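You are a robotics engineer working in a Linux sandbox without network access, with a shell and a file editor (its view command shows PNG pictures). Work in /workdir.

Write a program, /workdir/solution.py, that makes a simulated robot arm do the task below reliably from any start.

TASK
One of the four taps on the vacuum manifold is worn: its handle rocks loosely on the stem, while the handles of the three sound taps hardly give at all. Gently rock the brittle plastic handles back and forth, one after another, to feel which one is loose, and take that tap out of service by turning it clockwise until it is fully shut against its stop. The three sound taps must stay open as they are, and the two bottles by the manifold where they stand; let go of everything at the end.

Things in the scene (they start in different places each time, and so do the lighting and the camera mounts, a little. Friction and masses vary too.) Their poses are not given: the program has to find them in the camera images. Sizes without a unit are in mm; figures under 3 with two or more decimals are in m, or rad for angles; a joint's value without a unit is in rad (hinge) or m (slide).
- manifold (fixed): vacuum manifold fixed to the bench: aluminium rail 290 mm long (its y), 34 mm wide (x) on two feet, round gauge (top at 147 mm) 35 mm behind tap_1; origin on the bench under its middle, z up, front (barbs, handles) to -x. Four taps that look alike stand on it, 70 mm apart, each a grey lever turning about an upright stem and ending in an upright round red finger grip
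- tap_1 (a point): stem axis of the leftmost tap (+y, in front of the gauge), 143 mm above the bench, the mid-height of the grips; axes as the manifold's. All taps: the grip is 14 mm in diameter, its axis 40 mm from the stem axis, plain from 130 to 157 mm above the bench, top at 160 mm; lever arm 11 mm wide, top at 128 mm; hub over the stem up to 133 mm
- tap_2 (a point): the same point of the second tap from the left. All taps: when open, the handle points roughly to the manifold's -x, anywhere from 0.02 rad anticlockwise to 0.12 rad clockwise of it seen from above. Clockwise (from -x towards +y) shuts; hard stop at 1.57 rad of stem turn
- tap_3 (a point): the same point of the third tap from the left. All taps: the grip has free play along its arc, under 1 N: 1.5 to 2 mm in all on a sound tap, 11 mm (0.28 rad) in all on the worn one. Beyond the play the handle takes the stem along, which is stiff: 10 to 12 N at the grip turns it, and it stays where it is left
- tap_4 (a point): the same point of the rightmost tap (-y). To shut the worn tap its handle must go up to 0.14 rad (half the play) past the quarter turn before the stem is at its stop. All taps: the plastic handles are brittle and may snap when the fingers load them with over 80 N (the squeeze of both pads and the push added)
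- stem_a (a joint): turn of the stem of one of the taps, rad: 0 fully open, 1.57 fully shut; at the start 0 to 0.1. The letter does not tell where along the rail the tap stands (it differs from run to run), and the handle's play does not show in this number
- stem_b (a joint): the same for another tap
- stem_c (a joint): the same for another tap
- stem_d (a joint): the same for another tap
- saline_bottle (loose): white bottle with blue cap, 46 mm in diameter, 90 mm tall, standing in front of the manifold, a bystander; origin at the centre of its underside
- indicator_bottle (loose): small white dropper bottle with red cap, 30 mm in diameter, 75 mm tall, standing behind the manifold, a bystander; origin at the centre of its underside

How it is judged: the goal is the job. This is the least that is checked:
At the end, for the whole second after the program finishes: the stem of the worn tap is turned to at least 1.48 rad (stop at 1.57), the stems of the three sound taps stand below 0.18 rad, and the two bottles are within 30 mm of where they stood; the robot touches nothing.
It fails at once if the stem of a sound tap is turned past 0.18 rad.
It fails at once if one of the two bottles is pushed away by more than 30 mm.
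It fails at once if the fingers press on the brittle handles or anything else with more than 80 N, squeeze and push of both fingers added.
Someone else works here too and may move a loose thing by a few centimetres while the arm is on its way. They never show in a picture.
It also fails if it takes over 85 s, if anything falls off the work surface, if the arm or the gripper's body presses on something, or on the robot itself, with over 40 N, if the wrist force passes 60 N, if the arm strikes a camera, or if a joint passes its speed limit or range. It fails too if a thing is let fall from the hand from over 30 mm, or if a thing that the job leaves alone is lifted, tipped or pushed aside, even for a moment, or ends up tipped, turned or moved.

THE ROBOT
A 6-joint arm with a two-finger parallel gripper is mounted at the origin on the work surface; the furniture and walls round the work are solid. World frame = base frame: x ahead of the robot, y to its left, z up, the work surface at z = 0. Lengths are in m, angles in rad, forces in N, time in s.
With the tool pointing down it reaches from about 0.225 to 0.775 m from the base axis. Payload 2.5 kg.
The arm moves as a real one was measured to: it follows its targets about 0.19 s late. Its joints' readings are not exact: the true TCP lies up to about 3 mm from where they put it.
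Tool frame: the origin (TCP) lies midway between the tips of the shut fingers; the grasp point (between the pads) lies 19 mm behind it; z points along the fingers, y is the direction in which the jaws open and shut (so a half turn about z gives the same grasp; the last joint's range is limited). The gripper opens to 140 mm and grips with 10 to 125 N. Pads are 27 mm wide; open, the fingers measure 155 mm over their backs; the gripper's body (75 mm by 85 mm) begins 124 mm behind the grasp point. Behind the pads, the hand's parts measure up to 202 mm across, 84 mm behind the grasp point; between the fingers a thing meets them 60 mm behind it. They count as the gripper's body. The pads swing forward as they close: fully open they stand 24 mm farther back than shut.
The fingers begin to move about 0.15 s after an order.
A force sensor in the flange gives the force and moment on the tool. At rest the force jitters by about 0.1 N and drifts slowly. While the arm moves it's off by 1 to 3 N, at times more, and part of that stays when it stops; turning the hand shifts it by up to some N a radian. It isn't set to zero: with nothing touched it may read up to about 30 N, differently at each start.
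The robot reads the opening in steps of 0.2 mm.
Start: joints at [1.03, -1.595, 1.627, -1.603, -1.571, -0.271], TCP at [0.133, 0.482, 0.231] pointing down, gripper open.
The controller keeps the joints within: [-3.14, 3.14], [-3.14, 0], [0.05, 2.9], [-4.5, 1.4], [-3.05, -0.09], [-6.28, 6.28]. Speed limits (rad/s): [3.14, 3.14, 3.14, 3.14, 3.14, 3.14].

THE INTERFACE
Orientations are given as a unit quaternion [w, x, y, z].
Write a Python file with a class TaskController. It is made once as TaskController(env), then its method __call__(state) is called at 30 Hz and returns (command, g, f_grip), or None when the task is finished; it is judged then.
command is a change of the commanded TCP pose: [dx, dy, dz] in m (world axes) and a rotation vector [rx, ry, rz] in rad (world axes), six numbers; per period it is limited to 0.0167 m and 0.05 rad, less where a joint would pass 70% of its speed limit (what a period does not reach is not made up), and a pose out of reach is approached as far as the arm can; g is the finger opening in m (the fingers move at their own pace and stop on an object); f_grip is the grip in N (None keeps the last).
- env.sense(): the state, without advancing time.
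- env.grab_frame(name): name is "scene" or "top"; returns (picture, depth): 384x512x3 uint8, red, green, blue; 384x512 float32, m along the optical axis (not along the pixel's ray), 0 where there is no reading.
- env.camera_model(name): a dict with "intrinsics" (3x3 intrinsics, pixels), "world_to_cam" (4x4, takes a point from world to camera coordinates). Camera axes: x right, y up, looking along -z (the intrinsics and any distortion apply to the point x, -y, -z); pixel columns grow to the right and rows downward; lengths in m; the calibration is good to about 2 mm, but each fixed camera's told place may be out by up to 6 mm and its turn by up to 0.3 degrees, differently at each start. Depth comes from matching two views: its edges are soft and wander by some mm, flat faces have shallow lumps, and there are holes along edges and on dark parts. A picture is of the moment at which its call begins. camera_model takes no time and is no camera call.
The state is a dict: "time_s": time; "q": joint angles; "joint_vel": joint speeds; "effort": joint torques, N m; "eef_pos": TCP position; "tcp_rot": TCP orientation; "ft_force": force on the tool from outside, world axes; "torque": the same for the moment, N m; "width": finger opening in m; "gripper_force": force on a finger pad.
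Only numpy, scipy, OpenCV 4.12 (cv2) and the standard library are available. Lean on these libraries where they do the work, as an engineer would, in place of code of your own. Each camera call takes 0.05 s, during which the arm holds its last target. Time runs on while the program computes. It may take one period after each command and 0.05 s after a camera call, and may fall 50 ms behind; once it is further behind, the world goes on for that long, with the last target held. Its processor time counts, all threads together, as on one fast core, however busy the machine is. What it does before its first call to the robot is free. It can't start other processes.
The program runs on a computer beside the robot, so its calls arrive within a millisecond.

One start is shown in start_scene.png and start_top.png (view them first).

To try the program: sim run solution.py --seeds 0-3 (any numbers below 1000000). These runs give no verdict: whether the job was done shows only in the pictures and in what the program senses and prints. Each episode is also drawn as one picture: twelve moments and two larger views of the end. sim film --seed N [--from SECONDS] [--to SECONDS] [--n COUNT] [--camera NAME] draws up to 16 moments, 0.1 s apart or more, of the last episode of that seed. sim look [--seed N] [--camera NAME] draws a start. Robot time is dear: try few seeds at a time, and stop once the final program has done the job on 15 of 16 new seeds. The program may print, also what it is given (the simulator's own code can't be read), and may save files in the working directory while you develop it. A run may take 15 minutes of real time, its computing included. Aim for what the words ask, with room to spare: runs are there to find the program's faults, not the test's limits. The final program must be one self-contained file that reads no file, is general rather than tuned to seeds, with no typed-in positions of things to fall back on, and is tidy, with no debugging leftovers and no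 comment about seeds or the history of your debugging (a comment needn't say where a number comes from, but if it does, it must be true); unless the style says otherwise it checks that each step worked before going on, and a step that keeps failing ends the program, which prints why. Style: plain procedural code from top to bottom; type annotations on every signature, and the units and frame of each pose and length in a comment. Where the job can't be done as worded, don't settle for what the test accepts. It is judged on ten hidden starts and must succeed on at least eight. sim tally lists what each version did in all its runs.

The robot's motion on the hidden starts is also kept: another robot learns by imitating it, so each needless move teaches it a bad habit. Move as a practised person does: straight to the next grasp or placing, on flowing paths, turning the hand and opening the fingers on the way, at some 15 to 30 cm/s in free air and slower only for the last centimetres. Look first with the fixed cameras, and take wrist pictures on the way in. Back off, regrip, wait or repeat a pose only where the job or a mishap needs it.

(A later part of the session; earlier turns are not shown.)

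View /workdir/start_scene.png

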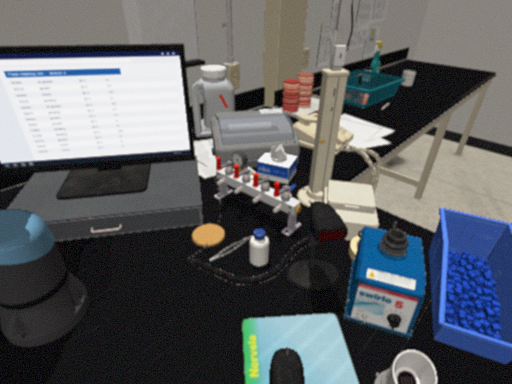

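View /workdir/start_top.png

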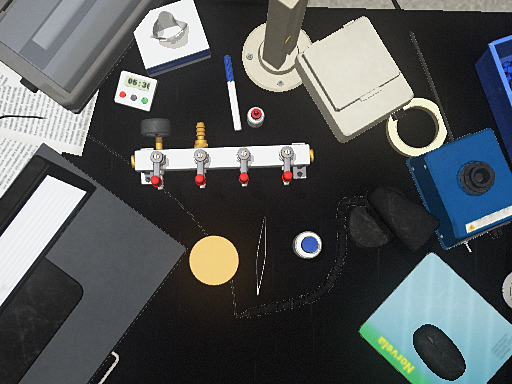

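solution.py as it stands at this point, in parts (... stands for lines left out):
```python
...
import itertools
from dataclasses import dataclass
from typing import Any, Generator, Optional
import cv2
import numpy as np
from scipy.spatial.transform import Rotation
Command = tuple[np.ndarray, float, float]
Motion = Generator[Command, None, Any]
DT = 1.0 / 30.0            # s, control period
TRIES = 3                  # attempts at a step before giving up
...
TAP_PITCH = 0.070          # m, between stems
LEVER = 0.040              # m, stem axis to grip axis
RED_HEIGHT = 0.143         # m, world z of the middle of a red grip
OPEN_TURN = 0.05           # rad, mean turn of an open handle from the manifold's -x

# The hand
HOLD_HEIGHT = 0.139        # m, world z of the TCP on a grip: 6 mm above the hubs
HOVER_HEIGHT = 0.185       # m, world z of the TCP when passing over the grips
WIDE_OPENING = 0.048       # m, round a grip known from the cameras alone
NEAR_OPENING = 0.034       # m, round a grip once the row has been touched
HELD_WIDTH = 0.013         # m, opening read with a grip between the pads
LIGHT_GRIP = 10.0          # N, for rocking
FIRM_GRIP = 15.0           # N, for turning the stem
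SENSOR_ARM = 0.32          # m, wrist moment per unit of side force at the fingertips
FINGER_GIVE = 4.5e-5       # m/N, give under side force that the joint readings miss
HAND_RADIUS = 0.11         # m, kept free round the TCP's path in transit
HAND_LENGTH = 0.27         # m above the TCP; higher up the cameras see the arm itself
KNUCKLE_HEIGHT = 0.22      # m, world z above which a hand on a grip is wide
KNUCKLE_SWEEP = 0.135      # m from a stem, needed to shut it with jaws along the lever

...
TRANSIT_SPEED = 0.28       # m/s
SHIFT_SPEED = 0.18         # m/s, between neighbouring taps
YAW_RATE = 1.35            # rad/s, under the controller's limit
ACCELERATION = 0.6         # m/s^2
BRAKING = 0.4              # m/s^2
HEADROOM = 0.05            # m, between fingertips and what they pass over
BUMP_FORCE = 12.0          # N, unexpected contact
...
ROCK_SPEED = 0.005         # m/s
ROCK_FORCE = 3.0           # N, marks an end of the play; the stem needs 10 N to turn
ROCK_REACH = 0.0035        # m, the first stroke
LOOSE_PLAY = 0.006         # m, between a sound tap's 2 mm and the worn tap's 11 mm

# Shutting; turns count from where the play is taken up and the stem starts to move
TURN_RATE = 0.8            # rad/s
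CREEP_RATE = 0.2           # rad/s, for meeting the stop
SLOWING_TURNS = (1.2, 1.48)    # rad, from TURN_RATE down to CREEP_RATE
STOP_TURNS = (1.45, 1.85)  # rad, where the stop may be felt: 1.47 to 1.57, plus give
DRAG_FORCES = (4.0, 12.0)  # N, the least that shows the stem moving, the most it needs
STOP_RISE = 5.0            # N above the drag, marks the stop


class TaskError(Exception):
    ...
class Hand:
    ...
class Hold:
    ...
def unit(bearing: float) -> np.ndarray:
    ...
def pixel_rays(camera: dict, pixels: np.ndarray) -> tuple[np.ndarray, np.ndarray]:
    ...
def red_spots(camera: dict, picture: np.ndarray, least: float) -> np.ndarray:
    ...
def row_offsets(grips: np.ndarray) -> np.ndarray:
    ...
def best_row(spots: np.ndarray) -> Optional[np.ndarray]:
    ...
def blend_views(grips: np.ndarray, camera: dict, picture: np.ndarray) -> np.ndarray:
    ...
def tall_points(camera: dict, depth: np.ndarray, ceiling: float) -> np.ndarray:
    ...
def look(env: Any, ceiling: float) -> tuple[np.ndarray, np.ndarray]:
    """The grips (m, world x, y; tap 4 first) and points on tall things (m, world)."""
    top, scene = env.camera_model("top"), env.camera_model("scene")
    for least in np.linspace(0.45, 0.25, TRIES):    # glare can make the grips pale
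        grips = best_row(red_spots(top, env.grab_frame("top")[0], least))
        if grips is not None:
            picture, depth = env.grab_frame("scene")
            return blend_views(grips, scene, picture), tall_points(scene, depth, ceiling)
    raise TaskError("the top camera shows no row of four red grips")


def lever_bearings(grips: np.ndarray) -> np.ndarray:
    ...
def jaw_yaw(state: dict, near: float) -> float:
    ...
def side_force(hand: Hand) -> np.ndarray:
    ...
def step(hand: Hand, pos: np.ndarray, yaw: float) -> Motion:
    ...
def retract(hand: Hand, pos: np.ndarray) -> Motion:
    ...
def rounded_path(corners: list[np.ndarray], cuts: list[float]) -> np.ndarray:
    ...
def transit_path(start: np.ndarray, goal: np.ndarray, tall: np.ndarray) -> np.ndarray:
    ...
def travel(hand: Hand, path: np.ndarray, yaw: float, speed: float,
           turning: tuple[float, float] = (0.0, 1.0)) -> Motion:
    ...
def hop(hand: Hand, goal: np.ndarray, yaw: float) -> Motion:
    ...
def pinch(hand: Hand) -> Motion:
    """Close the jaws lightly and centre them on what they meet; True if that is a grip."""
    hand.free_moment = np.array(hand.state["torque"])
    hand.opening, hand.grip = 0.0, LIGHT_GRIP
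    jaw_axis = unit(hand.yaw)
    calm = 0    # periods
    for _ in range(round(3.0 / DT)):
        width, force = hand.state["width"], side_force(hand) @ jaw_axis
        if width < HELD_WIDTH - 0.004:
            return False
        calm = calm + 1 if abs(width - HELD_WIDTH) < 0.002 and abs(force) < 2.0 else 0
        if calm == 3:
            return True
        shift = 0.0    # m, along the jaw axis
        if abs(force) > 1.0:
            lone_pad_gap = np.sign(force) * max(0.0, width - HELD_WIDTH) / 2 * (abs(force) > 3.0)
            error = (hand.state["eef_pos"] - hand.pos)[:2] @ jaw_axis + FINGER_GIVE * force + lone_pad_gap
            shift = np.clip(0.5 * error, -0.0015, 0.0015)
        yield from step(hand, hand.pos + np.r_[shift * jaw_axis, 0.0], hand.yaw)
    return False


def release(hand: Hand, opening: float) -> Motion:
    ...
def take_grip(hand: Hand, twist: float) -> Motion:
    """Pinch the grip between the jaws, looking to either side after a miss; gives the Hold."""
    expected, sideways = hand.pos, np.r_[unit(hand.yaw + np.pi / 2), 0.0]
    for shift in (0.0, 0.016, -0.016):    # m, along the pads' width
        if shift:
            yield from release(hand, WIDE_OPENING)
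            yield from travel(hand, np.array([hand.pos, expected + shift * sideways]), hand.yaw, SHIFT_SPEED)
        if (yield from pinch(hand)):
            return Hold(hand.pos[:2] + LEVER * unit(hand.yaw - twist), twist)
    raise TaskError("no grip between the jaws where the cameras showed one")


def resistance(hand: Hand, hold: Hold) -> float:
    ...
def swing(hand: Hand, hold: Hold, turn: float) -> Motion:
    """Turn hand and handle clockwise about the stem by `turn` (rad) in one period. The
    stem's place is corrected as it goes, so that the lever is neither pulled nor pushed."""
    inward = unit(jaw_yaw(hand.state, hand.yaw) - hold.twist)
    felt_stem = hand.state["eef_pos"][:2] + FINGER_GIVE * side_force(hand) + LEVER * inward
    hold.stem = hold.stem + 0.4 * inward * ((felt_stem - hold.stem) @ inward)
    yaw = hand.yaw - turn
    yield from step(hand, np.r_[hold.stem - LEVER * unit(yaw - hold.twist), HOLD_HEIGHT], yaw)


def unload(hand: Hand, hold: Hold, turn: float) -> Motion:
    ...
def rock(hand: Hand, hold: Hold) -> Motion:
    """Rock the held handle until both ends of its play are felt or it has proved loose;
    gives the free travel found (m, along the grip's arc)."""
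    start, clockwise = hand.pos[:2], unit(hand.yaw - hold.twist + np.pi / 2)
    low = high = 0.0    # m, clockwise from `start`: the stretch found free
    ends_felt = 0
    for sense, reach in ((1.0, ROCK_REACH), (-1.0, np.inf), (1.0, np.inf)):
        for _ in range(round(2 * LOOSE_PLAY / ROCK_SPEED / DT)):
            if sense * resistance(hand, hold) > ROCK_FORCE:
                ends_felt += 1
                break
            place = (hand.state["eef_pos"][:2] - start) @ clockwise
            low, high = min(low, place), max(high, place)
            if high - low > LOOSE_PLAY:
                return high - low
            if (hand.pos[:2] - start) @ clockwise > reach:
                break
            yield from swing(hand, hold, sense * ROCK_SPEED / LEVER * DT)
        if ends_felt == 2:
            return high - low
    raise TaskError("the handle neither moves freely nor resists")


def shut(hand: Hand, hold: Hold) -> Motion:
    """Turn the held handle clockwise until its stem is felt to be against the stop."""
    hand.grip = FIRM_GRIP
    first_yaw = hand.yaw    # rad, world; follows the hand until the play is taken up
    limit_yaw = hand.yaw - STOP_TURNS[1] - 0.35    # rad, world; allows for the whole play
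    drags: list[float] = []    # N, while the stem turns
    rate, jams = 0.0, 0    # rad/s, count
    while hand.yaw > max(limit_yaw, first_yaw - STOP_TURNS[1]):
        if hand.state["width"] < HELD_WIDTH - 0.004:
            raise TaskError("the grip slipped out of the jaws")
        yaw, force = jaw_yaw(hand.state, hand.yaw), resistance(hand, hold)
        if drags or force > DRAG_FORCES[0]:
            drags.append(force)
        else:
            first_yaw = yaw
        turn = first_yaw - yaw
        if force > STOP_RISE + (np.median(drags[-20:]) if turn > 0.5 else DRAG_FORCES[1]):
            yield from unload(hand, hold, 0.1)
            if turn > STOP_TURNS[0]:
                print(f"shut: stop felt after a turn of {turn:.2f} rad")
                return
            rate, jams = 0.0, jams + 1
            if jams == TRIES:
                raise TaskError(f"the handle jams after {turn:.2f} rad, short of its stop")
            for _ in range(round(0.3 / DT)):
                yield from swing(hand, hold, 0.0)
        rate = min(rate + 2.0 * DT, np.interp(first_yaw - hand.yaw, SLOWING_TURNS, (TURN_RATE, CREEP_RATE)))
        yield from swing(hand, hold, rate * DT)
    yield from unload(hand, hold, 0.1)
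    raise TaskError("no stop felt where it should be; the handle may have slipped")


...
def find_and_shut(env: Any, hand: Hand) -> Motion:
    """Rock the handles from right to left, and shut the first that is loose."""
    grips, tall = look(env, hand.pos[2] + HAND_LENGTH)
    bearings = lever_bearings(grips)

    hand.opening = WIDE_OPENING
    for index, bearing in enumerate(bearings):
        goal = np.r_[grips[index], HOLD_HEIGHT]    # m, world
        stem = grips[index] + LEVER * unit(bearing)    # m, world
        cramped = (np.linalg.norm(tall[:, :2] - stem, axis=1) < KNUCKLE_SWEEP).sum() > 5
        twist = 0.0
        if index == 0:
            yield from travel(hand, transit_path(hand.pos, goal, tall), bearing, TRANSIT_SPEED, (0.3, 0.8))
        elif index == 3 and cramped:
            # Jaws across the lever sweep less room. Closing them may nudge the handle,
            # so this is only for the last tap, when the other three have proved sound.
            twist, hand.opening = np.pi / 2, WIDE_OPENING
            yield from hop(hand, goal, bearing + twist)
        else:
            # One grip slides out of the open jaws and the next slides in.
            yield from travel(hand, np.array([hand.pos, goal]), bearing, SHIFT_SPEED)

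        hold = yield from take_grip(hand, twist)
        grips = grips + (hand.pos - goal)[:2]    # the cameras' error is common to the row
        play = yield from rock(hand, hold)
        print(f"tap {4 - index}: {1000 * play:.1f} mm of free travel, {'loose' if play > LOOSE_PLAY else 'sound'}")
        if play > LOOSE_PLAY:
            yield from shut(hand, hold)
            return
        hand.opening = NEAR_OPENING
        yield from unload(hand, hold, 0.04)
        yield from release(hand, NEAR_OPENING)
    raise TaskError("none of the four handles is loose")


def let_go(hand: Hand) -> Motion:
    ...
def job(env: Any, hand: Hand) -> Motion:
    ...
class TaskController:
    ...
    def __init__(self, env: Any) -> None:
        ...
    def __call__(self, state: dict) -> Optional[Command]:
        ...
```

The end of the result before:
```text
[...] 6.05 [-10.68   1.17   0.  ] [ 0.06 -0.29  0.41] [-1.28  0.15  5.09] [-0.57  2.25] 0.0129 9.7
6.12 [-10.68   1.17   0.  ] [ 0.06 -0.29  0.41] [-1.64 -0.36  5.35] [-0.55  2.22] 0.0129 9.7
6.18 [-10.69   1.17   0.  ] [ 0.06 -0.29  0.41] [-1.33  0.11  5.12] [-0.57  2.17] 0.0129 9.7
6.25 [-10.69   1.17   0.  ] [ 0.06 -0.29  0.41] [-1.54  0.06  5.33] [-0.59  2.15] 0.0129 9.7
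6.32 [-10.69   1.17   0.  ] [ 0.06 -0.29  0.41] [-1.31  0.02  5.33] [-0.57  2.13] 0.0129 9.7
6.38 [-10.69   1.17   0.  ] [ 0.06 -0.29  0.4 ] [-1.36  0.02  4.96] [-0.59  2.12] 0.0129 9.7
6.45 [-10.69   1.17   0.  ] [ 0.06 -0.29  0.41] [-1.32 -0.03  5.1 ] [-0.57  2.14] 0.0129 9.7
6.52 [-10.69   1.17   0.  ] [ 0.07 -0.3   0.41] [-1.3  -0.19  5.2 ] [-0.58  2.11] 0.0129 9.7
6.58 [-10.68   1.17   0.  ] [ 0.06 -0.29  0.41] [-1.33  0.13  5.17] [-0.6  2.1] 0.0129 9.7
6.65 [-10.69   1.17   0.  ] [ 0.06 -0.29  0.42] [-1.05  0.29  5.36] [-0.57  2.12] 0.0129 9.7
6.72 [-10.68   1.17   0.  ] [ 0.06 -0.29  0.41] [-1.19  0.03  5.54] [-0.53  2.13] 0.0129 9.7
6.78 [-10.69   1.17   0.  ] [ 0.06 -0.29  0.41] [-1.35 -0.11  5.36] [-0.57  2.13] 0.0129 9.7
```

```bash
cd /workdir; python3 - <<'E'
s=open('solution.py').read()
def rep(a,b):
    global s
    assert s.count(a)==1,a
    s=s.replace(a,b)
rep("FIRM_GRIP = 15.0 ","FIRM_GRIP = 17.0 ")
rep("SENSOR_ARM = ","CENTRED_FORCE = 4.0        # N, side force below which a pinch counts as centred\nSENSOR_ARM = ")
rep(s[s.index("        calm = calm + 1"):s.index("        yield from step(hand, hand.pos + np.r_[shift * jaw_axis")],'''        centred = abs(force) < CENTRED_FORCE
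        calm = calm + 1 if centred and abs(width - HELD_WIDTH) < 0.002 else 0
        if calm == 3:
            return True
        shift = 0.0    # m, along the jaw axis
        if not centred:
            # Give way by the deflection, and by half the gap left at the other pad.
            deflection = (hand.state["eef_pos"] - hand.pos)[:2] @ jaw_axis + FINGER_GIVE * force
            gap = max(0.0, width - HELD_WIDTH)
            shift = np.clip(0.5 * (deflection + np.sign(force) * gap / 2), -0.0015, 0.0015)
''')
rep("HELD_WIDTH = 0.013         # m, opening read with a grip between the pads\n","HELD_WIDTH = 0.013         # m, opening read with a grip between the pads\nEMPTY_WIDTH = 0.009        # m, opening below which the jaws hold nothing\n")
s=s.replace("HELD_WIDTH - 0.004","EMPTY_WIDTH")
rep("SLOWING_TURNS = (1.2, 1.48)    # rad","SLOWING = (1.2, 1.48)      # rad"); s=s.replace("SLOWING_TURNS","SLOWING")
rep('''        print(f"tap {4 - index}: {1000 * play:.1f} mm of free travel, {'loose' if play > LOOSE_PLAY else 'sound'}")
        if play > LOOSE_PLAY:
''','''        if play > LOOSE_PLAY:
            print(f"tap {4 - index} is loose: over {1000 * LOOSE_PLAY:.0f} mm of free travel")
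''')
rep('''        hand.opening = NEAR_OPENING
        yield from unload''','''        print(f"tap {4 - index} is sound: {1000 * play:.1f} mm of free travel")
        hand.opening = NEAR_OPENING    # ordered early, as the fingers are slow to start
        yield from unload''')
rep('''    """Pinch the grip between the jaws, looking to either side after a miss; gives the Hold."""''','''    """Pinch the grip, trying to either side after a miss; gives the Hold, in which the
    jaw axis is `twist` (rad) anticlockwise of the lever."""''')
rep("np.r_[unit(hand.yaw + np.pi / 2), 0.0]\n","np.r_[unit(hand.yaw + np.pi / 2), 0.0]    # m, world\n")
rep("hold.twist + np.pi / 2)\n","hold.twist + np.pi / 2)    # m, world\n")
rep("+ LEVER * inward\n","+ LEVER * inward    # m, world\n")
rep('''    """The grips (m, world x, y; tap 4 first) and points on tall things (m, world)."""''','''    """The grips (m, world x, y; tap 4 first) and points (m, world) on tall things, up to
    `ceiling` (m, world z)."""''')
open('solution.py','w').write(s)
E
cat solution.py; sim run solution.py --seeds 100-103
```

```text
"""Find the worn tap of the vacuum manifold by rocking the handles, and shut it.

The fixed cameras find the four red grips. The hand, pointing down, pinches one grip
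after another with its jaws along the lever, so that closing them cannot turn a stem,
and rocks it under a small force. The handle with much free play is turned to its stop.

Units: m, rad, N, s. Positions and forces are in the world (base) frame: (x, y) if they
have two numbers, (x, y, z) if three. A yaw or bearing is an angle about world z from
world x, anticlockwise seen from above; a handle's "turn" is counted clockwise.
"""
import itertools
from dataclasses import dataclass
from typing import Any, Generator, Optional

import cv2
import numpy as np
from scipy.spatial.transform import Rotation

Command = tuple[np.ndarray, float, float]
Motion = Generator[Command, None, Any]

DT = 1.0 / 30.0            # s, control period
TRIES = 3                  # attempts at a step before giving up

# The manifold
TAP_PITCH = 0.070          # m, between stems
LEVER = 0.040              # m, stem axis to grip axis
RED_HEIGHT = 0.143         # m, world z of the middle of a red grip
OPEN_TURN = 0.05           # rad, mean turn of an open handle from the manifold's -x

# The hand
HOLD_HEIGHT = 0.139        # m, world z of the TCP on a grip: 6 mm above the hubs
HOVER_HEIGHT = 0.185       # m, world z of the TCP when passing over the grips
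WIDE_OPENING = 0.048       # m, round a grip known from the cameras alone
NEAR_OPENING = 0.034       # m, round a grip once the row has been touched
HELD_WIDTH = 0.013         # m, opening read with a grip between the pads
EMPTY_WIDTH = 0.009        # m, opening below which the jaws hold nothing
LIGHT_GRIP = 10.0          # N, for rocking
FIRM_GRIP = 17.0           # N, for turning the stem
CENTRED_FORCE = 4.0        # N, side force below which a pinch counts as centred
SENSOR_ARM = 0.32          # m, wrist moment per unit of side force at the fingertips
FINGER_GIVE = 4.5e-5       # m/N, give under side force that the joint readings miss
HAND_RADIUS = 0.11         # m, kept free round the TCP's path in transit
HAND_LENGTH = 0.27         # m above the TCP; higher up the cameras see the arm itself
KNUCKLE_HEIGHT = 0.22      # m, world z above which a hand on a grip is wide
KNUCKLE_SWEEP = 0.135      # m from a stem, needed to shut it with jaws along the lever

# Free motion
TRANSIT_SPEED = 0.28       # m/s
SHIFT_SPEED = 0.18         # m/s, between neighbouring taps
YAW_RATE = 1.35            # rad/s, under the controller's limit
ACCELERATION = 0.6         # m/s^2
BRAKING = 0.4              # m/s^2
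HEADROOM = 0.05            # m, between fingertips and what they pass over
BUMP_FORCE = 12.0          # N, unexpected contact

# Rocking; lengths along the grip's arc
ROCK_SPEED = 0.005         # m/s
ROCK_FORCE = 3.0           # N, marks an end of the play; the stem needs 10 N to turn
ROCK_REACH = 0.0035        # m, the first stroke
LOOSE_PLAY = 0.006         # m, between a sound tap's 2 mm and the worn tap's 11 mm

# Shutting; turns count from where the play is taken up and the stem starts to move
TURN_RATE = 0.8            # rad/s
CREEP_RATE = 0.2           # rad/s, for meeting the stop
SLOWING = (1.2, 1.48)      # rad, from TURN_RATE down to CREEP_RATE
STOP_TURNS = (1.45, 1.85)  # rad, where the stop may be felt: 1.47 to 1.57, plus give
DRAG_FORCES = (4.0, 12.0)  # N, the least that shows the stem moving, the most it needs
STOP_RISE = 5.0            # N above the drag, marks the stop


class TaskError(Exception):
    """A step failed for good; the message says why."""


@dataclass
class Hand:
    """The latest robot state and what has been commanded."""
    state: dict
    pos: np.ndarray            # m, world, commanded TCP
    yaw: float                 # rad, world, commanded direction of the jaw axis
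    opening: float             # m
    grip: float                # N
    free_moment: np.ndarray    # N m, world, wrist reading with nothing touched


@dataclass
class Hold:
    """How the hand is attached to a handle."""
    stem: np.ndarray           # m, world (x, y) about which the hand swings
    twist: float               # rad, from the lever to the jaw axis


# ---------------------------------------------------------------- seeing

def unit(bearing: float) -> np.ndarray:
    """World (x, y) unit vector at a bearing (rad)."""
    return np.array([np.cos(bearing), np.sin(bearing)])


def pixel_rays(camera: dict, pixels: np.ndarray) -> tuple[np.ndarray, np.ndarray]:
    """The camera's place (m, world) and the world rays, of unit depth, of (column, row) pixels."""
    k = np.asarray(camera["intrinsics"])
    to_world = np.linalg.inv(camera["world_to_cam"])
    rays = np.column_stack([(pixels[:, 0] - k[0, 2]) / k[0, 0],
                            (k[1, 2] - pixels[:, 1]) / k[1, 1],
                            -np.ones(len(pixels))])
    return to_world[:3, 3], rays @ to_world[:3, :3].T


def red_spots(camera: dict, picture: np.ndarray, least: float) -> np.ndarray:
    """World (x, y), m, of the grip-sized blobs redder than `least` (0 to 1), taken to be
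    at the grips' height."""
    rgb = picture.astype(np.float32)
    redness = (rgb[..., 0] - np.maximum(rgb[..., 1], rgb[..., 2])) / (rgb[..., 0] + 25.0)
    _, _, stats, centres = cv2.connectedComponentsWithStats((redness > least).astype(np.uint8))
    area = stats[:, cv2.CC_STAT_AREA]
    origin, rays = pixel_rays(camera, centres[(area > 20) & (area < 250)])
    return (origin + rays * (RED_HEIGHT - origin[2]) / rays[:, 2:])[:, :2]


def row_offsets(grips: np.ndarray) -> np.ndarray:
    """Offsets (m, world x, y) of four grips, right to left, from an evenly spaced row."""
    along = (grips[3] - grips[0]) / np.linalg.norm(grips[3] - grips[0])
    return grips - grips.mean(axis=0) - np.outer(np.arange(4) - 1.5, along) * TAP_PITCH


def best_row(spots: np.ndarray) -> Optional[np.ndarray]:
    """The four spots (m, world x, y) that stand as the grips do, right to left, if any do."""
    spots = spots[np.argsort(spots[:, 1])]
    rows = [np.array(row) for row in itertools.combinations(spots, 4)]
    errors = [np.abs(row_offsets(row)).max() for row in rows]
    return rows[int(np.argmin(errors))] if rows and min(errors) < 0.008 else None


def blend_views(grips: np.ndarray, camera: dict, picture: np.ndarray) -> np.ndarray:
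    """Average the top camera's grips (m, world x, y) with the scene camera's view of them."""
    gaps = (red_spots(camera, picture, 0.32)[:, None] - grips).reshape(-1, 2)
    gaps = gaps[np.linalg.norm(gaps, axis=1) < 0.028]
    if len(gaps) < 3:
        return grips
    gap = np.median(gaps, axis=0)
    sight = grips.mean(axis=0) - np.linalg.inv(camera["world_to_cam"])[:2, 3]
    sight /= np.linalg.norm(sight)
    in_range = sight * (gap @ sight)    # the slanting view is less sure of this part
    return grips + 0.5 * (gap - in_range) + 0.25 * in_range


def tall_points(camera: dict, depth: np.ndarray, ceiling: float) -> np.ndarray:
    """Seen points (m, world) between the knuckles' height and `ceiling` (m, world z)."""
    depth = depth[::2, ::2]
    rows, columns = np.nonzero(depth)
    origin, rays = pixel_rays(camera, 2.0 * np.column_stack([columns, rows]))
    points = origin + rays * depth[rows, columns, None]
    return points[(points[:, 2] > KNUCKLE_HEIGHT) & (points[:, 2] < ceiling)]


def look(env: Any, ceiling: float) -> tuple[np.ndarray, np.ndarray]:
    """The grips (m, world x, y; tap 4 first) and points (m, world) on tall things, up to
    `ceiling` (m, world z)."""
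    top, scene = env.camera_model("top"), env.camera_model("scene")
    for least in np.linspace(0.45, 0.25, TRIES):    # glare can make the grips pale
        grips = best_row(red_spots(top, env.grab_frame("top")[0], least))
        if grips is not None:
            picture, depth = env.grab_frame("scene")
            return blend_views(grips, scene, picture), tall_points(scene, depth, ceiling)
    raise TaskError("the top camera shows no row of four red grips")


def lever_bearings(grips: np.ndarray) -> np.ndarray:
    """Bearing (rad, world) of each lever, from its grip (m, world x, y) to its stem."""
    row = grips[3] - grips[0]
    heading = np.arctan2(-row[0], row[1])    # rad, world, of the manifold's x
    turns = OPEN_TURN + row_offsets(grips) @ unit(heading + np.pi / 2) / LEVER
    return heading - turns


# ---------------------------------------------------------------- moving

def jaw_yaw(state: dict, near: float) -> float:
    """Measured yaw (rad, world) of the jaw axis, within a quarter turn of `near`."""
    axis = Rotation.from_quat(state["tcp_rot"], scalar_first=True).apply([0.0, 1.0, 0.0])
    return near + (np.arctan2(axis[1], axis[0]) - near + np.pi / 2) % np.pi - np.pi / 2


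def side_force(hand: Hand) -> np.ndarray:
    """Force on the fingertips (N, world x, y), from the wrist moment: it is steadier
    than the force reading."""
    moment = hand.state["torque"] - hand.free_moment
    return np.array([-moment[1], moment[0]]) / SENSOR_ARM


def step(hand: Hand, pos: np.ndarray, yaw: float) -> Motion:
    """Command a TCP position (m, world) and jaw yaw (rad, world) for one period."""
    change = np.r_[pos - hand.pos, 0.0, 0.0, yaw - hand.yaw]
    hand.pos, hand.yaw = pos, yaw
    yield change, hand.opening, hand.grip


def retract(hand: Hand, pos: np.ndarray) -> Motion:
    """Take the commanded TCP, which runs ahead of the arm, quickly back to `pos` (m, world)."""
    for point in np.linspace(hand.pos, pos, 7)[1:]:
        yield from step(hand, point, hand.yaw)


def rounded_path(corners: list[np.ndarray], cuts: list[float]) -> np.ndarray:
    """Points (m, world) on a polyline whose inner corners are rounded over `cuts` (m)."""
    t = np.linspace(0.0, 1.0, 30)[:, None]
    pieces = [corners[0]]
    for before, corner, after, cut in zip(corners, corners[1:], corners[2:], cuts):
        entry, leave = (corner + (end - corner) * min(0.5, cut / np.linalg.norm(end - corner))
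                        for end in (before, after))
        pieces.append((1 - t) ** 2 * entry + 2 * t * (1 - t) * corner + t ** 2 * leave)
    return np.vstack(pieces + [corners[-1]])


def transit_path(start: np.ndarray, goal: np.ndarray, tall: np.ndarray) -> np.ndarray:
    """Path (m, world) from `start` over the tall things in the way and down on to `goal`."""
    above_goal = np.r_[goal[:2], HOVER_HEIGHT + HEADROOM]
    length = np.linalg.norm(goal[:2] - start[:2])
    forward = (goal[:2] - start[:2]) / length
    along = (tall[:, :2] - start[:2]) @ forward
    aside = (tall[:, :2] - start[:2]) @ [-forward[1], forward[0]]
    in_way = (along > 0.0) & (along < length) & (np.abs(aside) < HAND_RADIUS)
    if in_way.sum() < 50:
        return rounded_path([start, above_goal, goal], [0.08])
    height = np.percentile(tall[in_way, 2], 99) + HEADROOM
    clear = min(np.percentile(along[in_way], 99) + HEADROOM, length - HEADROOM)
    corners = [start, np.r_[start[:2], height], np.r_[start[:2] + clear * forward, height],
               above_goal, goal]
    return rounded_path(corners, [0.12, 0.15, 0.08])


def travel(hand: Hand, path: np.ndarray, yaw: float, speed: float,
           turning: tuple[float, float] = (0.0, 1.0)) -> Motion:
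    """Follow `path` (m, world) at `speed` (m/s), turning the jaws to `yaw` (rad, world)
    over the share `turning` of the way; ends as the lagging arm comes within 3 mm."""
    marks = np.r_[0.0, np.cumsum(np.linalg.norm(np.diff(path, axis=0), axis=1))]
    first_yaw, free_lift = hand.yaw, hand.state["ft_force"][2]    # rad, N
    hand.free_moment = np.array(hand.state["torque"])
    speed = min(speed, YAW_RATE * marks[-1] * np.ptp(turning) / max(abs(yaw - first_yaw), 1e-6))
    done, pace, waited = 0.0, 0.0, 0.0    # m, m/s, s
    while (done < marks[-1] or np.linalg.norm(hand.state["eef_pos"] - path[-1]) > 0.003
           or abs(jaw_yaw(hand.state, yaw) - yaw) > 0.05):
        if np.linalg.norm([*side_force(hand), hand.state["ft_force"][2] - free_lift]) > BUMP_FORCE:
            yield from retract(hand, hand.state["eef_pos"])
            raise TaskError("the hand met something on its way")
        waited += DT * (done == marks[-1])
        if waited > 1.5:
            raise TaskError("the arm did not reach its target")
        pace = min(speed, pace + ACCELERATION * DT, np.sqrt(2 * BRAKING * (marks[-1] - done)))
        done = min(marks[-1], done + pace * DT)
        share = np.interp(done / marks[-1], turning, (0.0, 1.0))
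        pos = np.array([np.interp(done, marks, axis) for axis in path.T])
        yield from step(hand, pos, first_yaw + share * (yaw - first_yaw))


def hop(hand: Hand, goal: np.ndarray, yaw: float) -> Motion:
    """Arch over the grips to `goal` (m, world), turning the jaws to `yaw` (rad, world)."""
    corners = [hand.pos, np.r_[hand.pos[:2], HOVER_HEIGHT], np.r_[goal[:2], HOVER_HEIGHT], goal]
    yield from travel(hand, rounded_path(corners, [0.025, 0.025]), yaw, SHIFT_SPEED)


# ---------------------------------------------------------------- handling a tap

def pinch(hand: Hand) -> Motion:
    """Close the jaws lightly and centre them on what they meet; True if that is a grip."""
    hand.free_moment = np.array(hand.state["torque"])
    hand.opening, hand.grip = 0.0, LIGHT_GRIP
    jaw_axis = unit(hand.yaw)
    calm = 0    # periods
    for _ in range(round(3.0 / DT)):
        width, force = hand.state["width"], side_force(hand) @ jaw_axis
        if width < EMPTY_WIDTH:
            return False
        centred = abs(force) < CENTRED_FORCE
        calm = calm + 1 if centred and abs(width - HELD_WIDTH) < 0.002 else 0
        if calm == 3:
            return True
        shift = 0.0    # m, along the jaw axis
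        if not centred:
            # Give way by the deflection, and by half the gap left at the other pad.
            deflection = (hand.state["eef_pos"] - hand.pos)[:2] @ jaw_axis + FINGER_GIVE * force
            gap = max(0.0, width - HELD_WIDTH)
            shift = np.clip(0.5 * (deflection + np.sign(force) * gap / 2), -0.0015, 0.0015)
        yield from step(hand, hand.pos + np.r_[shift * jaw_axis, 0.0], hand.yaw)
    return False


def release(hand: Hand, opening: float) -> Motion:
    """Open the jaws to `opening` (m) and wait until the pads are off the grip."""
    hand.opening = opening
    for _ in range(round(1.5 / DT)):
        if hand.state["width"] > HELD_WIDTH + 0.005:
            return
        yield from step(hand, hand.pos, hand.yaw)
    raise TaskError("the jaws do not open")


def take_grip(hand: Hand, twist: float) -> Motion:
    """Pinch the grip, trying to either side after a miss; gives the Hold, in which the
    jaw axis is `twist` (rad) anticlockwise of the lever."""
    expected, sideways = hand.pos, np.r_[unit(hand.yaw + np.pi / 2), 0.0]    # m, world
    for shift in (0.0, 0.016, -0.016):    # m, along the pads' width
        if shift:
            yield from release(hand, WIDE_OPENING)
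            yield from travel(hand, np.array([hand.pos, expected + shift * sideways]), hand.yaw, SHIFT_SPEED)
        if (yield from pinch(hand)):
            return Hold(hand.pos[:2] + LEVER * unit(hand.yaw - twist), twist)
    raise TaskError("no grip between the jaws where the cameras showed one")


def resistance(hand: Hand, hold: Hold) -> float:
    """Force (N) with which the held handle opposes a clockwise turn."""
    bearing = jaw_yaw(hand.state, hand.yaw) - hold.twist
    return float(side_force(hand) @ unit(bearing - np.pi / 2))


def swing(hand: Hand, hold: Hold, turn: float) -> Motion:
    """Turn hand and handle clockwise about the stem by `turn` (rad) in one period. The
    stem's place is corrected as it goes, so that the lever is neither pulled nor pushed."""
    inward = unit(jaw_yaw(hand.state, hand.yaw) - hold.twist)
    felt_stem = hand.state["eef_pos"][:2] + FINGER_GIVE * side_force(hand) + LEVER * inward    # m, world
    hold.stem = hold.stem + 0.4 * inward * ((felt_stem - hold.stem) @ inward)
    yaw = hand.yaw - turn
    yield from step(hand, np.r_[hold.stem - LEVER * unit(yaw - hold.twist), HOLD_HEIGHT], yaw)


def unload(hand: Hand, hold: Hold, turn: float) -> Motion:
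    """Ease the hand back by `turn` (rad) from the end of the play it is pressing against."""
    back = -np.sign(resistance(hand, hold))
    for _ in range(4):
        yield from swing(hand, hold, back * turn / 4)


def rock(hand: Hand, hold: Hold) -> Motion:
    """Rock the held handle until both ends of its play are felt or it has proved loose;
    gives the free travel found (m, along the grip's arc)."""
    start, clockwise = hand.pos[:2], unit(hand.yaw - hold.twist + np.pi / 2)    # m, world
    low = high = 0.0    # m, clockwise from `start`: the stretch found free
    ends_felt = 0
    for sense, reach in ((1.0, ROCK_REACH), (-1.0, np.inf), (1.0, np.inf)):
        for _ in range(round(2 * LOOSE_PLAY / ROCK_SPEED / DT)):
            if sense * resistance(hand, hold) > ROCK_FORCE:
                ends_felt += 1
                break
            place = (hand.state["eef_pos"][:2] - start) @ clockwise
            low, high = min(low, place), max(high, place)
            if high - low > LOOSE_PLAY:
                return high - low
            if (hand.pos[:2] - start) @ clockwise > reach:
                break
            yield from swing(hand, hold, sense * ROCK_SPEED / LEVER * DT)
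        if ends_felt == 2:
            return high - low
    raise TaskError("the handle neither moves freely nor resists")


def shut(hand: Hand, hold: Hold) -> Motion:
    """Turn the held handle clockwise until its stem is felt to be against the stop."""
    hand.grip = FIRM_GRIP
    first_yaw = hand.yaw    # rad, world; follows the hand until the play is taken up
    limit_yaw = hand.yaw - STOP_TURNS[1] - 0.35    # rad, world; allows for the whole play
    drags: list[float] = []    # N, while the stem turns
    rate, jams = 0.0, 0    # rad/s, count
    while hand.yaw > max(limit_yaw, first_yaw - STOP_TURNS[1]):
        if hand.state["width"] < EMPTY_WIDTH:
            raise TaskError("the grip slipped out of the jaws")
        yaw, force = jaw_yaw(hand.state, hand.yaw), resistance(hand, hold)
        if drags or force > DRAG_FORCES[0]:
            drags.append(force)
        else:
            first_yaw = yaw
        turn = first_yaw - yaw
        if force > STOP_RISE + (np.median(drags[-20:]) if turn > 0.5 else DRAG_FORCES[1]):
            yield from unload(hand, hold, 0.1)
            if turn > STOP_TURNS[0]:
                print(f"shut: stop felt after a turn of {turn:.2f} rad")
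                return
            rate, jams = 0.0, jams + 1
            if jams == TRIES:
                raise TaskError(f"the handle jams after {turn:.2f} rad, short of its stop")
            for _ in range(round(0.3 / DT)):
                yield from swing(hand, hold, 0.0)
        rate = min(rate + 2.0 * DT, np.interp(first_yaw - hand.yaw, SLOWING, (TURN_RATE, CREEP_RATE)))
        yield from swing(hand, hold, rate * DT)
    yield from unload(hand, hold, 0.1)
    raise TaskError("no stop felt where it should be; the handle may have slipped")


# ---------------------------------------------------------------- the job

def find_and_shut(env: Any, hand: Hand) -> Motion:
    """Rock the handles from right to left, and shut the first that is loose."""
    grips, tall = look(env, hand.pos[2] + HAND_LENGTH)
    bearings = lever_bearings(grips)

    hand.opening = WIDE_OPENING
    for index, bearing in enumerate(bearings):
        goal = np.r_[grips[index], HOLD_HEIGHT]    # m, world
        stem = grips[index] + LEVER * unit(bearing)    # m, world
        cramped = (np.linalg.norm(tall[:, :2] - stem, axis=1) < KNUCKLE_SWEEP).sum() > 5
        twist = 0.0
        if index == 0:
            yield from travel(hand, transit_path(hand.pos, goal, tall), bearing, TRANSIT_SPEED, (0.3, 0.8))
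        elif index == 3 and cramped:
            # Jaws across the lever sweep less room. Closing them may nudge the handle,
            # so this is only for the last tap, when the other three have proved sound.
            twist, hand.opening = np.pi / 2, WIDE_OPENING
            yield from hop(hand, goal, bearing + twist)
        else:
            # One grip slides out of the open jaws and the next slides in.
            yield from travel(hand, np.array([hand.pos, goal]), bearing, SHIFT_SPEED)

        hold = yield from take_grip(hand, twist)
        grips = grips + (hand.pos - goal)[:2]    # the cameras' error is common to the row
        play = yield from rock(hand, hold)
        if play > LOOSE_PLAY:
            print(f"tap {4 - index} is loose: over {1000 * LOOSE_PLAY:.0f} mm of free travel")
            yield from shut(hand, hold)
            return
        print(f"tap {4 - index} is sound: {1000 * play:.1f} mm of free travel")
        hand.opening = NEAR_OPENING    # ordered early, as the fingers are slow to start
        yield from unload(hand, hold, 0.04)
        yield from release(hand, NEAR_OPENING)
    raise TaskError("none of the four handles is loose")


def let_go(hand: Hand) -> Motion:
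    """Open the jaws and lift the hand clear of the taps, if it is among them."""
    if hand.pos[2] < HOVER_HEIGHT:
        yield from release(hand, NEAR_OPENING)
        yield from travel(hand, np.array([hand.pos, np.r_[hand.pos[:2], HOVER_HEIGHT + 0.015]]),
                          hand.yaw, SHIFT_SPEED)


def job(env: Any, hand: Hand) -> Motion:
    """The whole task; the hand lets go even if the work fails."""
    for part in (find_and_shut(env, hand), let_go(hand)):
        try:
            yield from part
        except TaskError as error:
            print(f"giving up: {error}")


class TaskController:
    """Feeds the robot's state to the job and hands back its commands."""

    def __init__(self, env: Any) -> None:
        state = env.sense()
        self.hand = Hand(state, np.array(state["eef_pos"]), jaw_yaw(state, 0.0),
                         state["width"], LIGHT_GRIP, np.array(state["torque"]))
        self.commands = job(env, self.hand)

    def __call__(self, state: dict) -> Optional[Command]:
        self.hand.state = state
        return next(self.commands, None)
seed 100: ran (21.87 s)
  peaks (forces smoothed over 0.04 s; joint_speed as a share of its limit): {'wrist_N': 17.17, 'joint_speed': 0.31}
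  printed:
    tap 4 is sound: 2.6 mm of free travel
    tap 3 is sound: 2.5 mm of free travel
    tap 2 is sound: 2.6 mm of free travel
    tap 1 is loose: over 6 mm of free travel
    shut: stop felt after a turn of 1.53 rad
seed 101: ran (19.13 s)
  peaks (forces smoothed over 0.04 s; joint_speed as a share of its limit): {'wrist_N': 16.07, 'joint_speed': 0.31}
  printed:
    tap 4 is sound: 2.5 mm of free travel
    tap 3 is sound: 2.5 mm of free travel
    tap 2 is loose: over 6 mm of free travel
    shut: stop felt after a turn of 1.59 rad
seed 102: ran (22.57 s)
  peaks (forces smoothed over 0.04 s; joint_speed as a share of its limit): {'wrist_N': 23.01, 'joint_speed': 0.39}
  printed:
    tap 4 is sound: 2.6 mm of free travel
    tap 3 is sound: 2.6 mm of free travel
    tap 2 is sound: 2.5 mm of free travel
    tap 1 is loose: over 6 mm of free travel
    shut: stop felt after a turn of 1.55 rad
seed 103: ran (16.4 s)
  peaks (forces smoothed over 0.04 s; joint_speed as a share of its limit): {'wrist_N': 16.37, 'joint_speed': 0.32}
  printed:
    tap 4 is sound: 2.6 mm of free travel
    tap 3 is loose: over 6 mm of free travel
    shut: stop felt after a turn of 1.61 rad
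seed 100 drawn, picture: /workdir/pics/film_17_100.png
seed 101 drawn, picture: /workdir/pics/film_17_101.png
seed 102 drawn, picture: /workdir/pics/film_17_102.png
seed 103 drawn, picture: /workdir/pics/film_17_103.png
4 run
```

```bash
cd /workdir; sim run solution.py --seeds 104-115 | tee dev/final.txt | grep -v drawn; sim tally; python3 - <<'E'
import cv2,glob,numpy as np
o=[]
for s in range(100,116):
    im=cv2.imread(sorted(glob.glob(f'pics/film_*_{s}.png'))[-1])
    t=im[675+130:675+330,130:440]; c=cv2.resize(im[675+170:675+320,600+210:600+390],(240,200),interpolation=cv2.INTER_CUBIC)
    a=cv2.resize(np.hstack([t,c]),None,fx=1.5,fy=1.5,interpolation=cv2.INTER_CUBIC); cv2.putText(a,str(s),(5,25),0,.8,(0,255,255),2); o.append(a)
for k in range(2): cv2.imwrite(f'dev/e{k}.png',np.vstack([np.hstack(o[i:i+2]) for i in range(8*k,8*k+8,2)]))
E
```

View /workdir/dev/e0.png

View /workdir/dev/e1.png

```text
seed 104: ran (16.4 s)
  peaks (forces smoothed over 0.04 s; joint_speed as a share of its limit): {'wrist_N': 21.84, 'joint_speed': 0.3}
  printed:
    tap 4 is sound: 2.6 mm of free travel
    tap 3 is loose: over 6 mm of free travel
    shut: stop felt after a turn of 1.57 rad
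seed 105: ran (16.23 s)
  peaks (forces smoothed over 0.04 s; joint_speed as a share of its limit): {'wrist_N': 22.96, 'joint_speed': 0.32}
  printed:
    tap 4 is sound: 2.6 mm of free travel
    tap 3 is loose: over 6 mm of free travel
    shut: stop felt after a turn of 1.57 rad
seed 106: ran (16.8 s)
  peaks (forces smoothed over 0.04 s; joint_speed as a share of its limit): {'wrist_N': 17.84, 'joint_speed': 0.31}
  printed:
    tap 4 is sound: 2.6 mm of free travel
    tap 3 is loose: over 6 mm of free travel
    shut: stop felt after a turn of 1.63 rad
seed 107: ran (19.13 s)
  peaks (forces smoothed over 0.04 s; joint_speed as a share of its limit): {'wrist_N': 17.53, 'joint_speed': 0.31}
  printed:
    tap 4 is sound: 2.5 mm of free travel
    tap 3 is sound: 2.6 mm of free travel
    tap 2 is loose: over 6 mm of free travel
    shut: stop felt after a turn of 1.61 rad
seed 108: ran (16.47 s)
  peaks (forces smoothed over 0.04 s; joint_speed as a share of its limit): {'wrist_N': 17.45, 'joint_speed': 0.31}
  printed:
    tap 4 is sound: 2.6 mm of free travel
    tap 3 is loose: over 6 mm of free travel
    shut: stop felt after a turn of 1.63 rad
seed 109: ran (13.5 s)
  peaks (forces smoothed over 0.04 s; joint_speed as a share of its limit): {'wrist_N': 20.71, 'joint_speed': 0.34}
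  printed:
    tap 4 is loose: over 6 mm of free travel
    shut: stop felt after a turn of 1.58 rad
seed 110: ran (13.47 s)
  peaks (forces smoothed over 0.04 s; joint_speed as a share of its limit): {'wrist_N': 21.35, 'joint_speed': 0.32}
  printed:
    tap 4 is loose: over 6 mm of free travel
    shut: stop felt after a turn of 1.55 rad
seed 111: ran (19.07 s)
  peaks (forces smoothed over 0.04 s; joint_speed as a share of its limit): {'wrist_N': 16.91, 'joint_speed': 0.32}
  printed:
    tap 4 is sound: 2.6 mm of free travel
    tap 3 is sound: 2.6 mm of free travel
    tap 2 is loose: over 6 mm of free travel
    shut: stop felt after a turn of 1.55 rad
seed 112: ran (22.8 s)
  peaks (forces smoothed over 0.04 s; joint_speed as a share of its limit): {'wrist_N': 16.79, 'joint_speed': 0.41}
  printed:
    tap 4 is sound: 2.5 mm of free travel
    tap 3 is sound: 2.5 mm of free travel
    tap 2 is sound: 2.5 mm of free travel
    tap 1 is loose: over 6 mm of free travel
    shut: stop felt after a turn of 1.62 rad
seed 113: ran (16.17 s)
  peaks (forces smoothed over 0.04 s; joint_speed as a share of its limit): {'wrist_N': 17.9, 'joint_speed': 0.31}
  printed:
    tap 4 is sound: 2.6 mm of free travel
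    tap 3 is loose: over 6 mm of free travel
    shut: stop felt after a turn of 1.55 rad
seed 114: ran (16.67 s)
  peaks (forces smoothed over 0.04 s; joint_speed as a share of its limit): {'wrist_N': 21.18, 'joint_speed': 0.32}
  printed:
    tap 4 is sound: 2.5 mm of free travel
    tap 3 is loose: over 6 mm of free travel
    shut: stop felt after a turn of 1.59 rad
seed 115: ran (13.33 s)
  peaks (forces smoothed over 0.04 s; joint_speed as a share of its limit): {'wrist_N': 16.65, 'joint_speed': 0.32}
  printed:
    tap 4 is loose: over 6 mm of free travel
    shut: stop felt after a turn of 1.58 rad
12 run
version 1, dev/cap.py: 4 runs, on seeds 0-3; peak wrist force 0 N, highest fall 0 mm, largest shift of a thing to be left alone 0 mm
version 2, dev/e1.py: 1 runs, on seeds 1; peak wrist force 22 N, highest fall 0 mm, largest shift of a thing to be left alone 0 mm
version 3, dev/w.py: 3 runs, on seeds 0-2; peak wrist force 23 N, highest fall 0 mm, largest shift of a thing to be left alone 0 mm
version 4, dev/w.py: 3 runs, on seeds 7-8,12; peak wrist force 22 N, highest fall 0 mm, largest shift of a thing to be left alone 0 mm
version 5, dev/w.py: 1 runs, on seeds 7; peak wrist force 25 N, highest fall 0 mm, largest shift of a thing to be left alone 0 mm
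version 6, dev/w.py: 1 runs, on seeds 1; peak wrist force 22 N, highest fall 0 mm, largest shift of a thing to be left alone 0 mm
version 7, solution.py as it stands: 16 runs, on seeds 100-115; peak wrist force 23 N, highest fall 0 mm, largest shift of a thing to be left alone 0 mm
```

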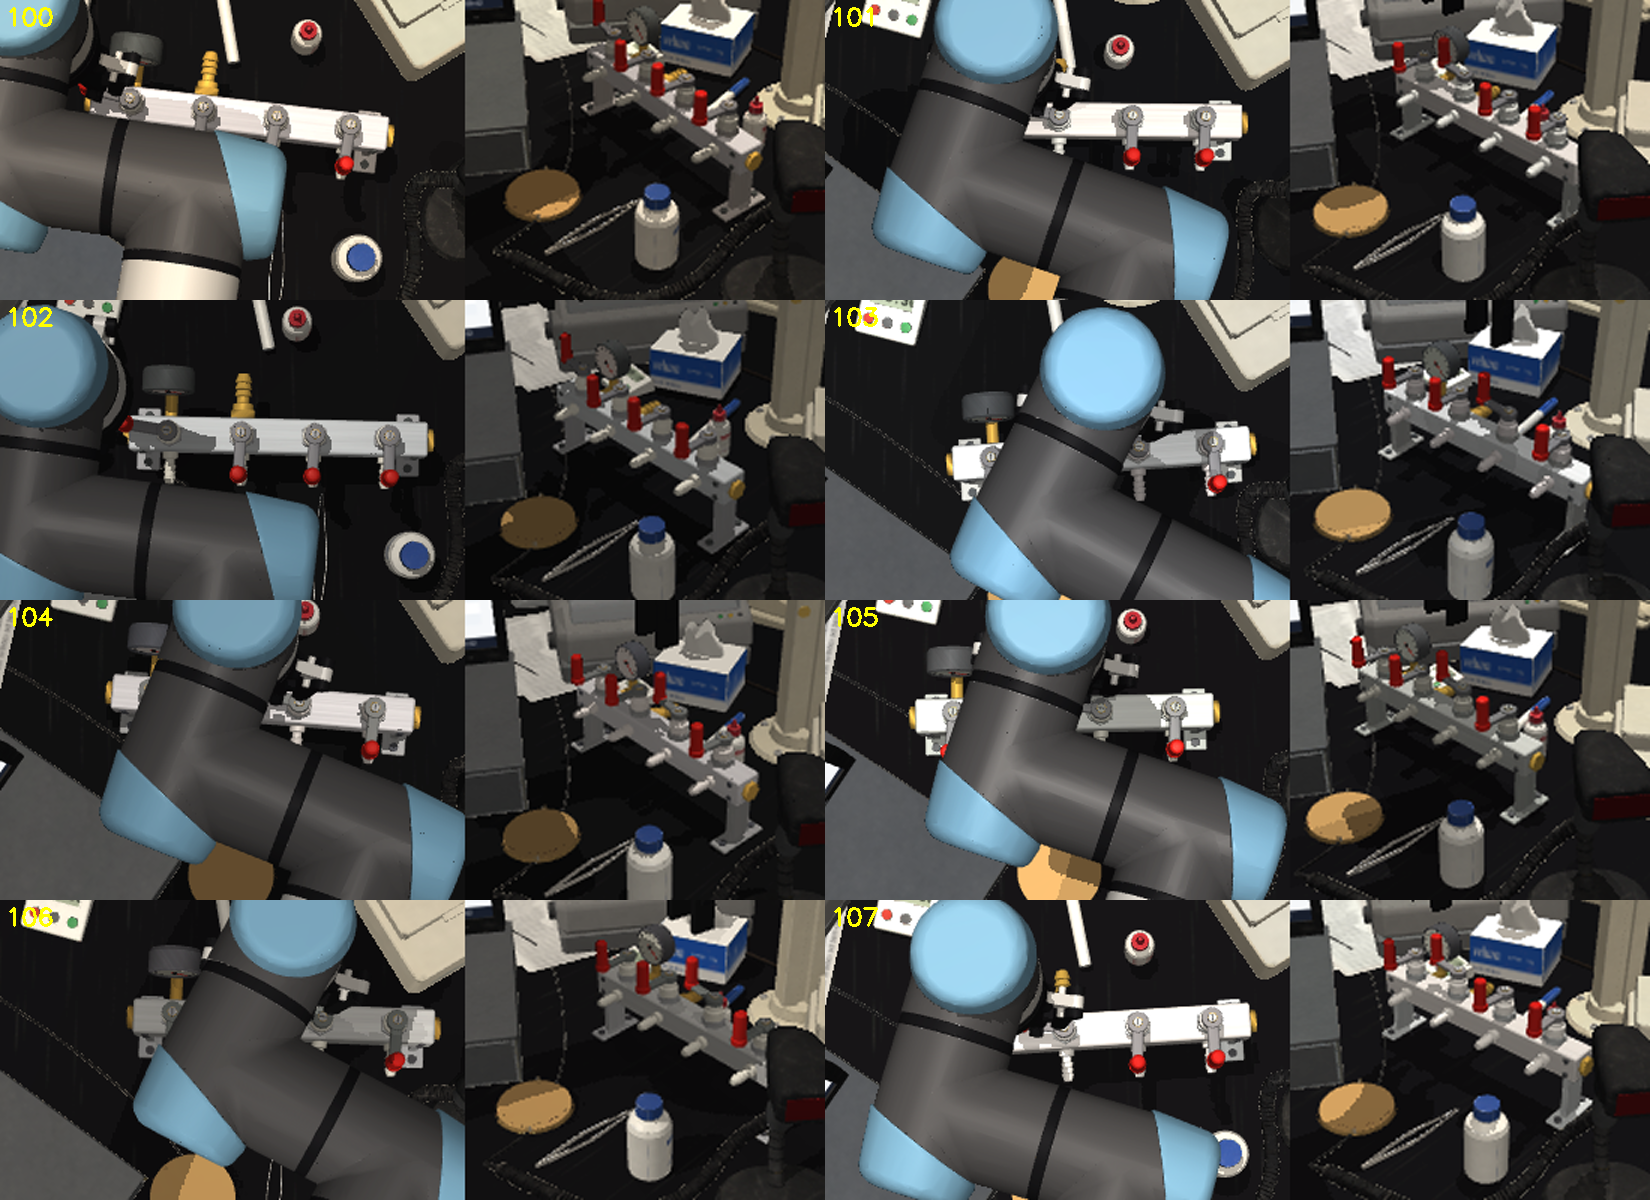

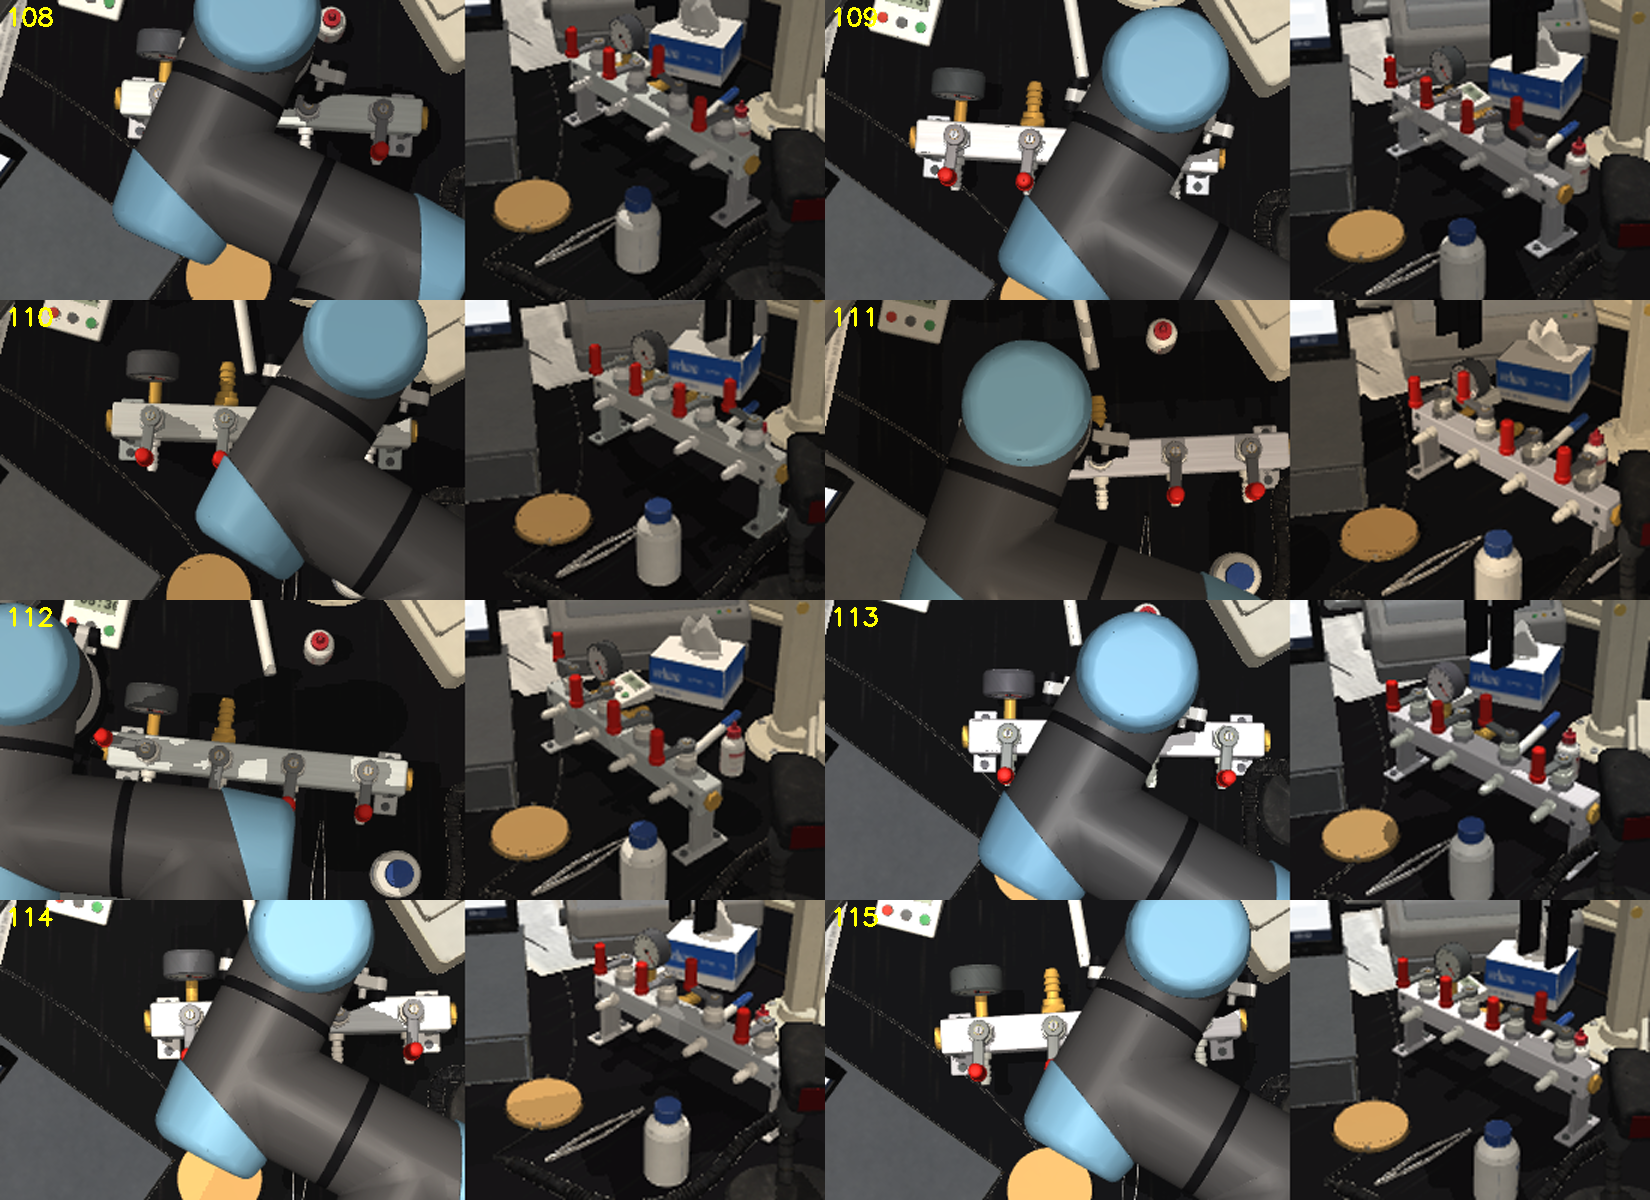

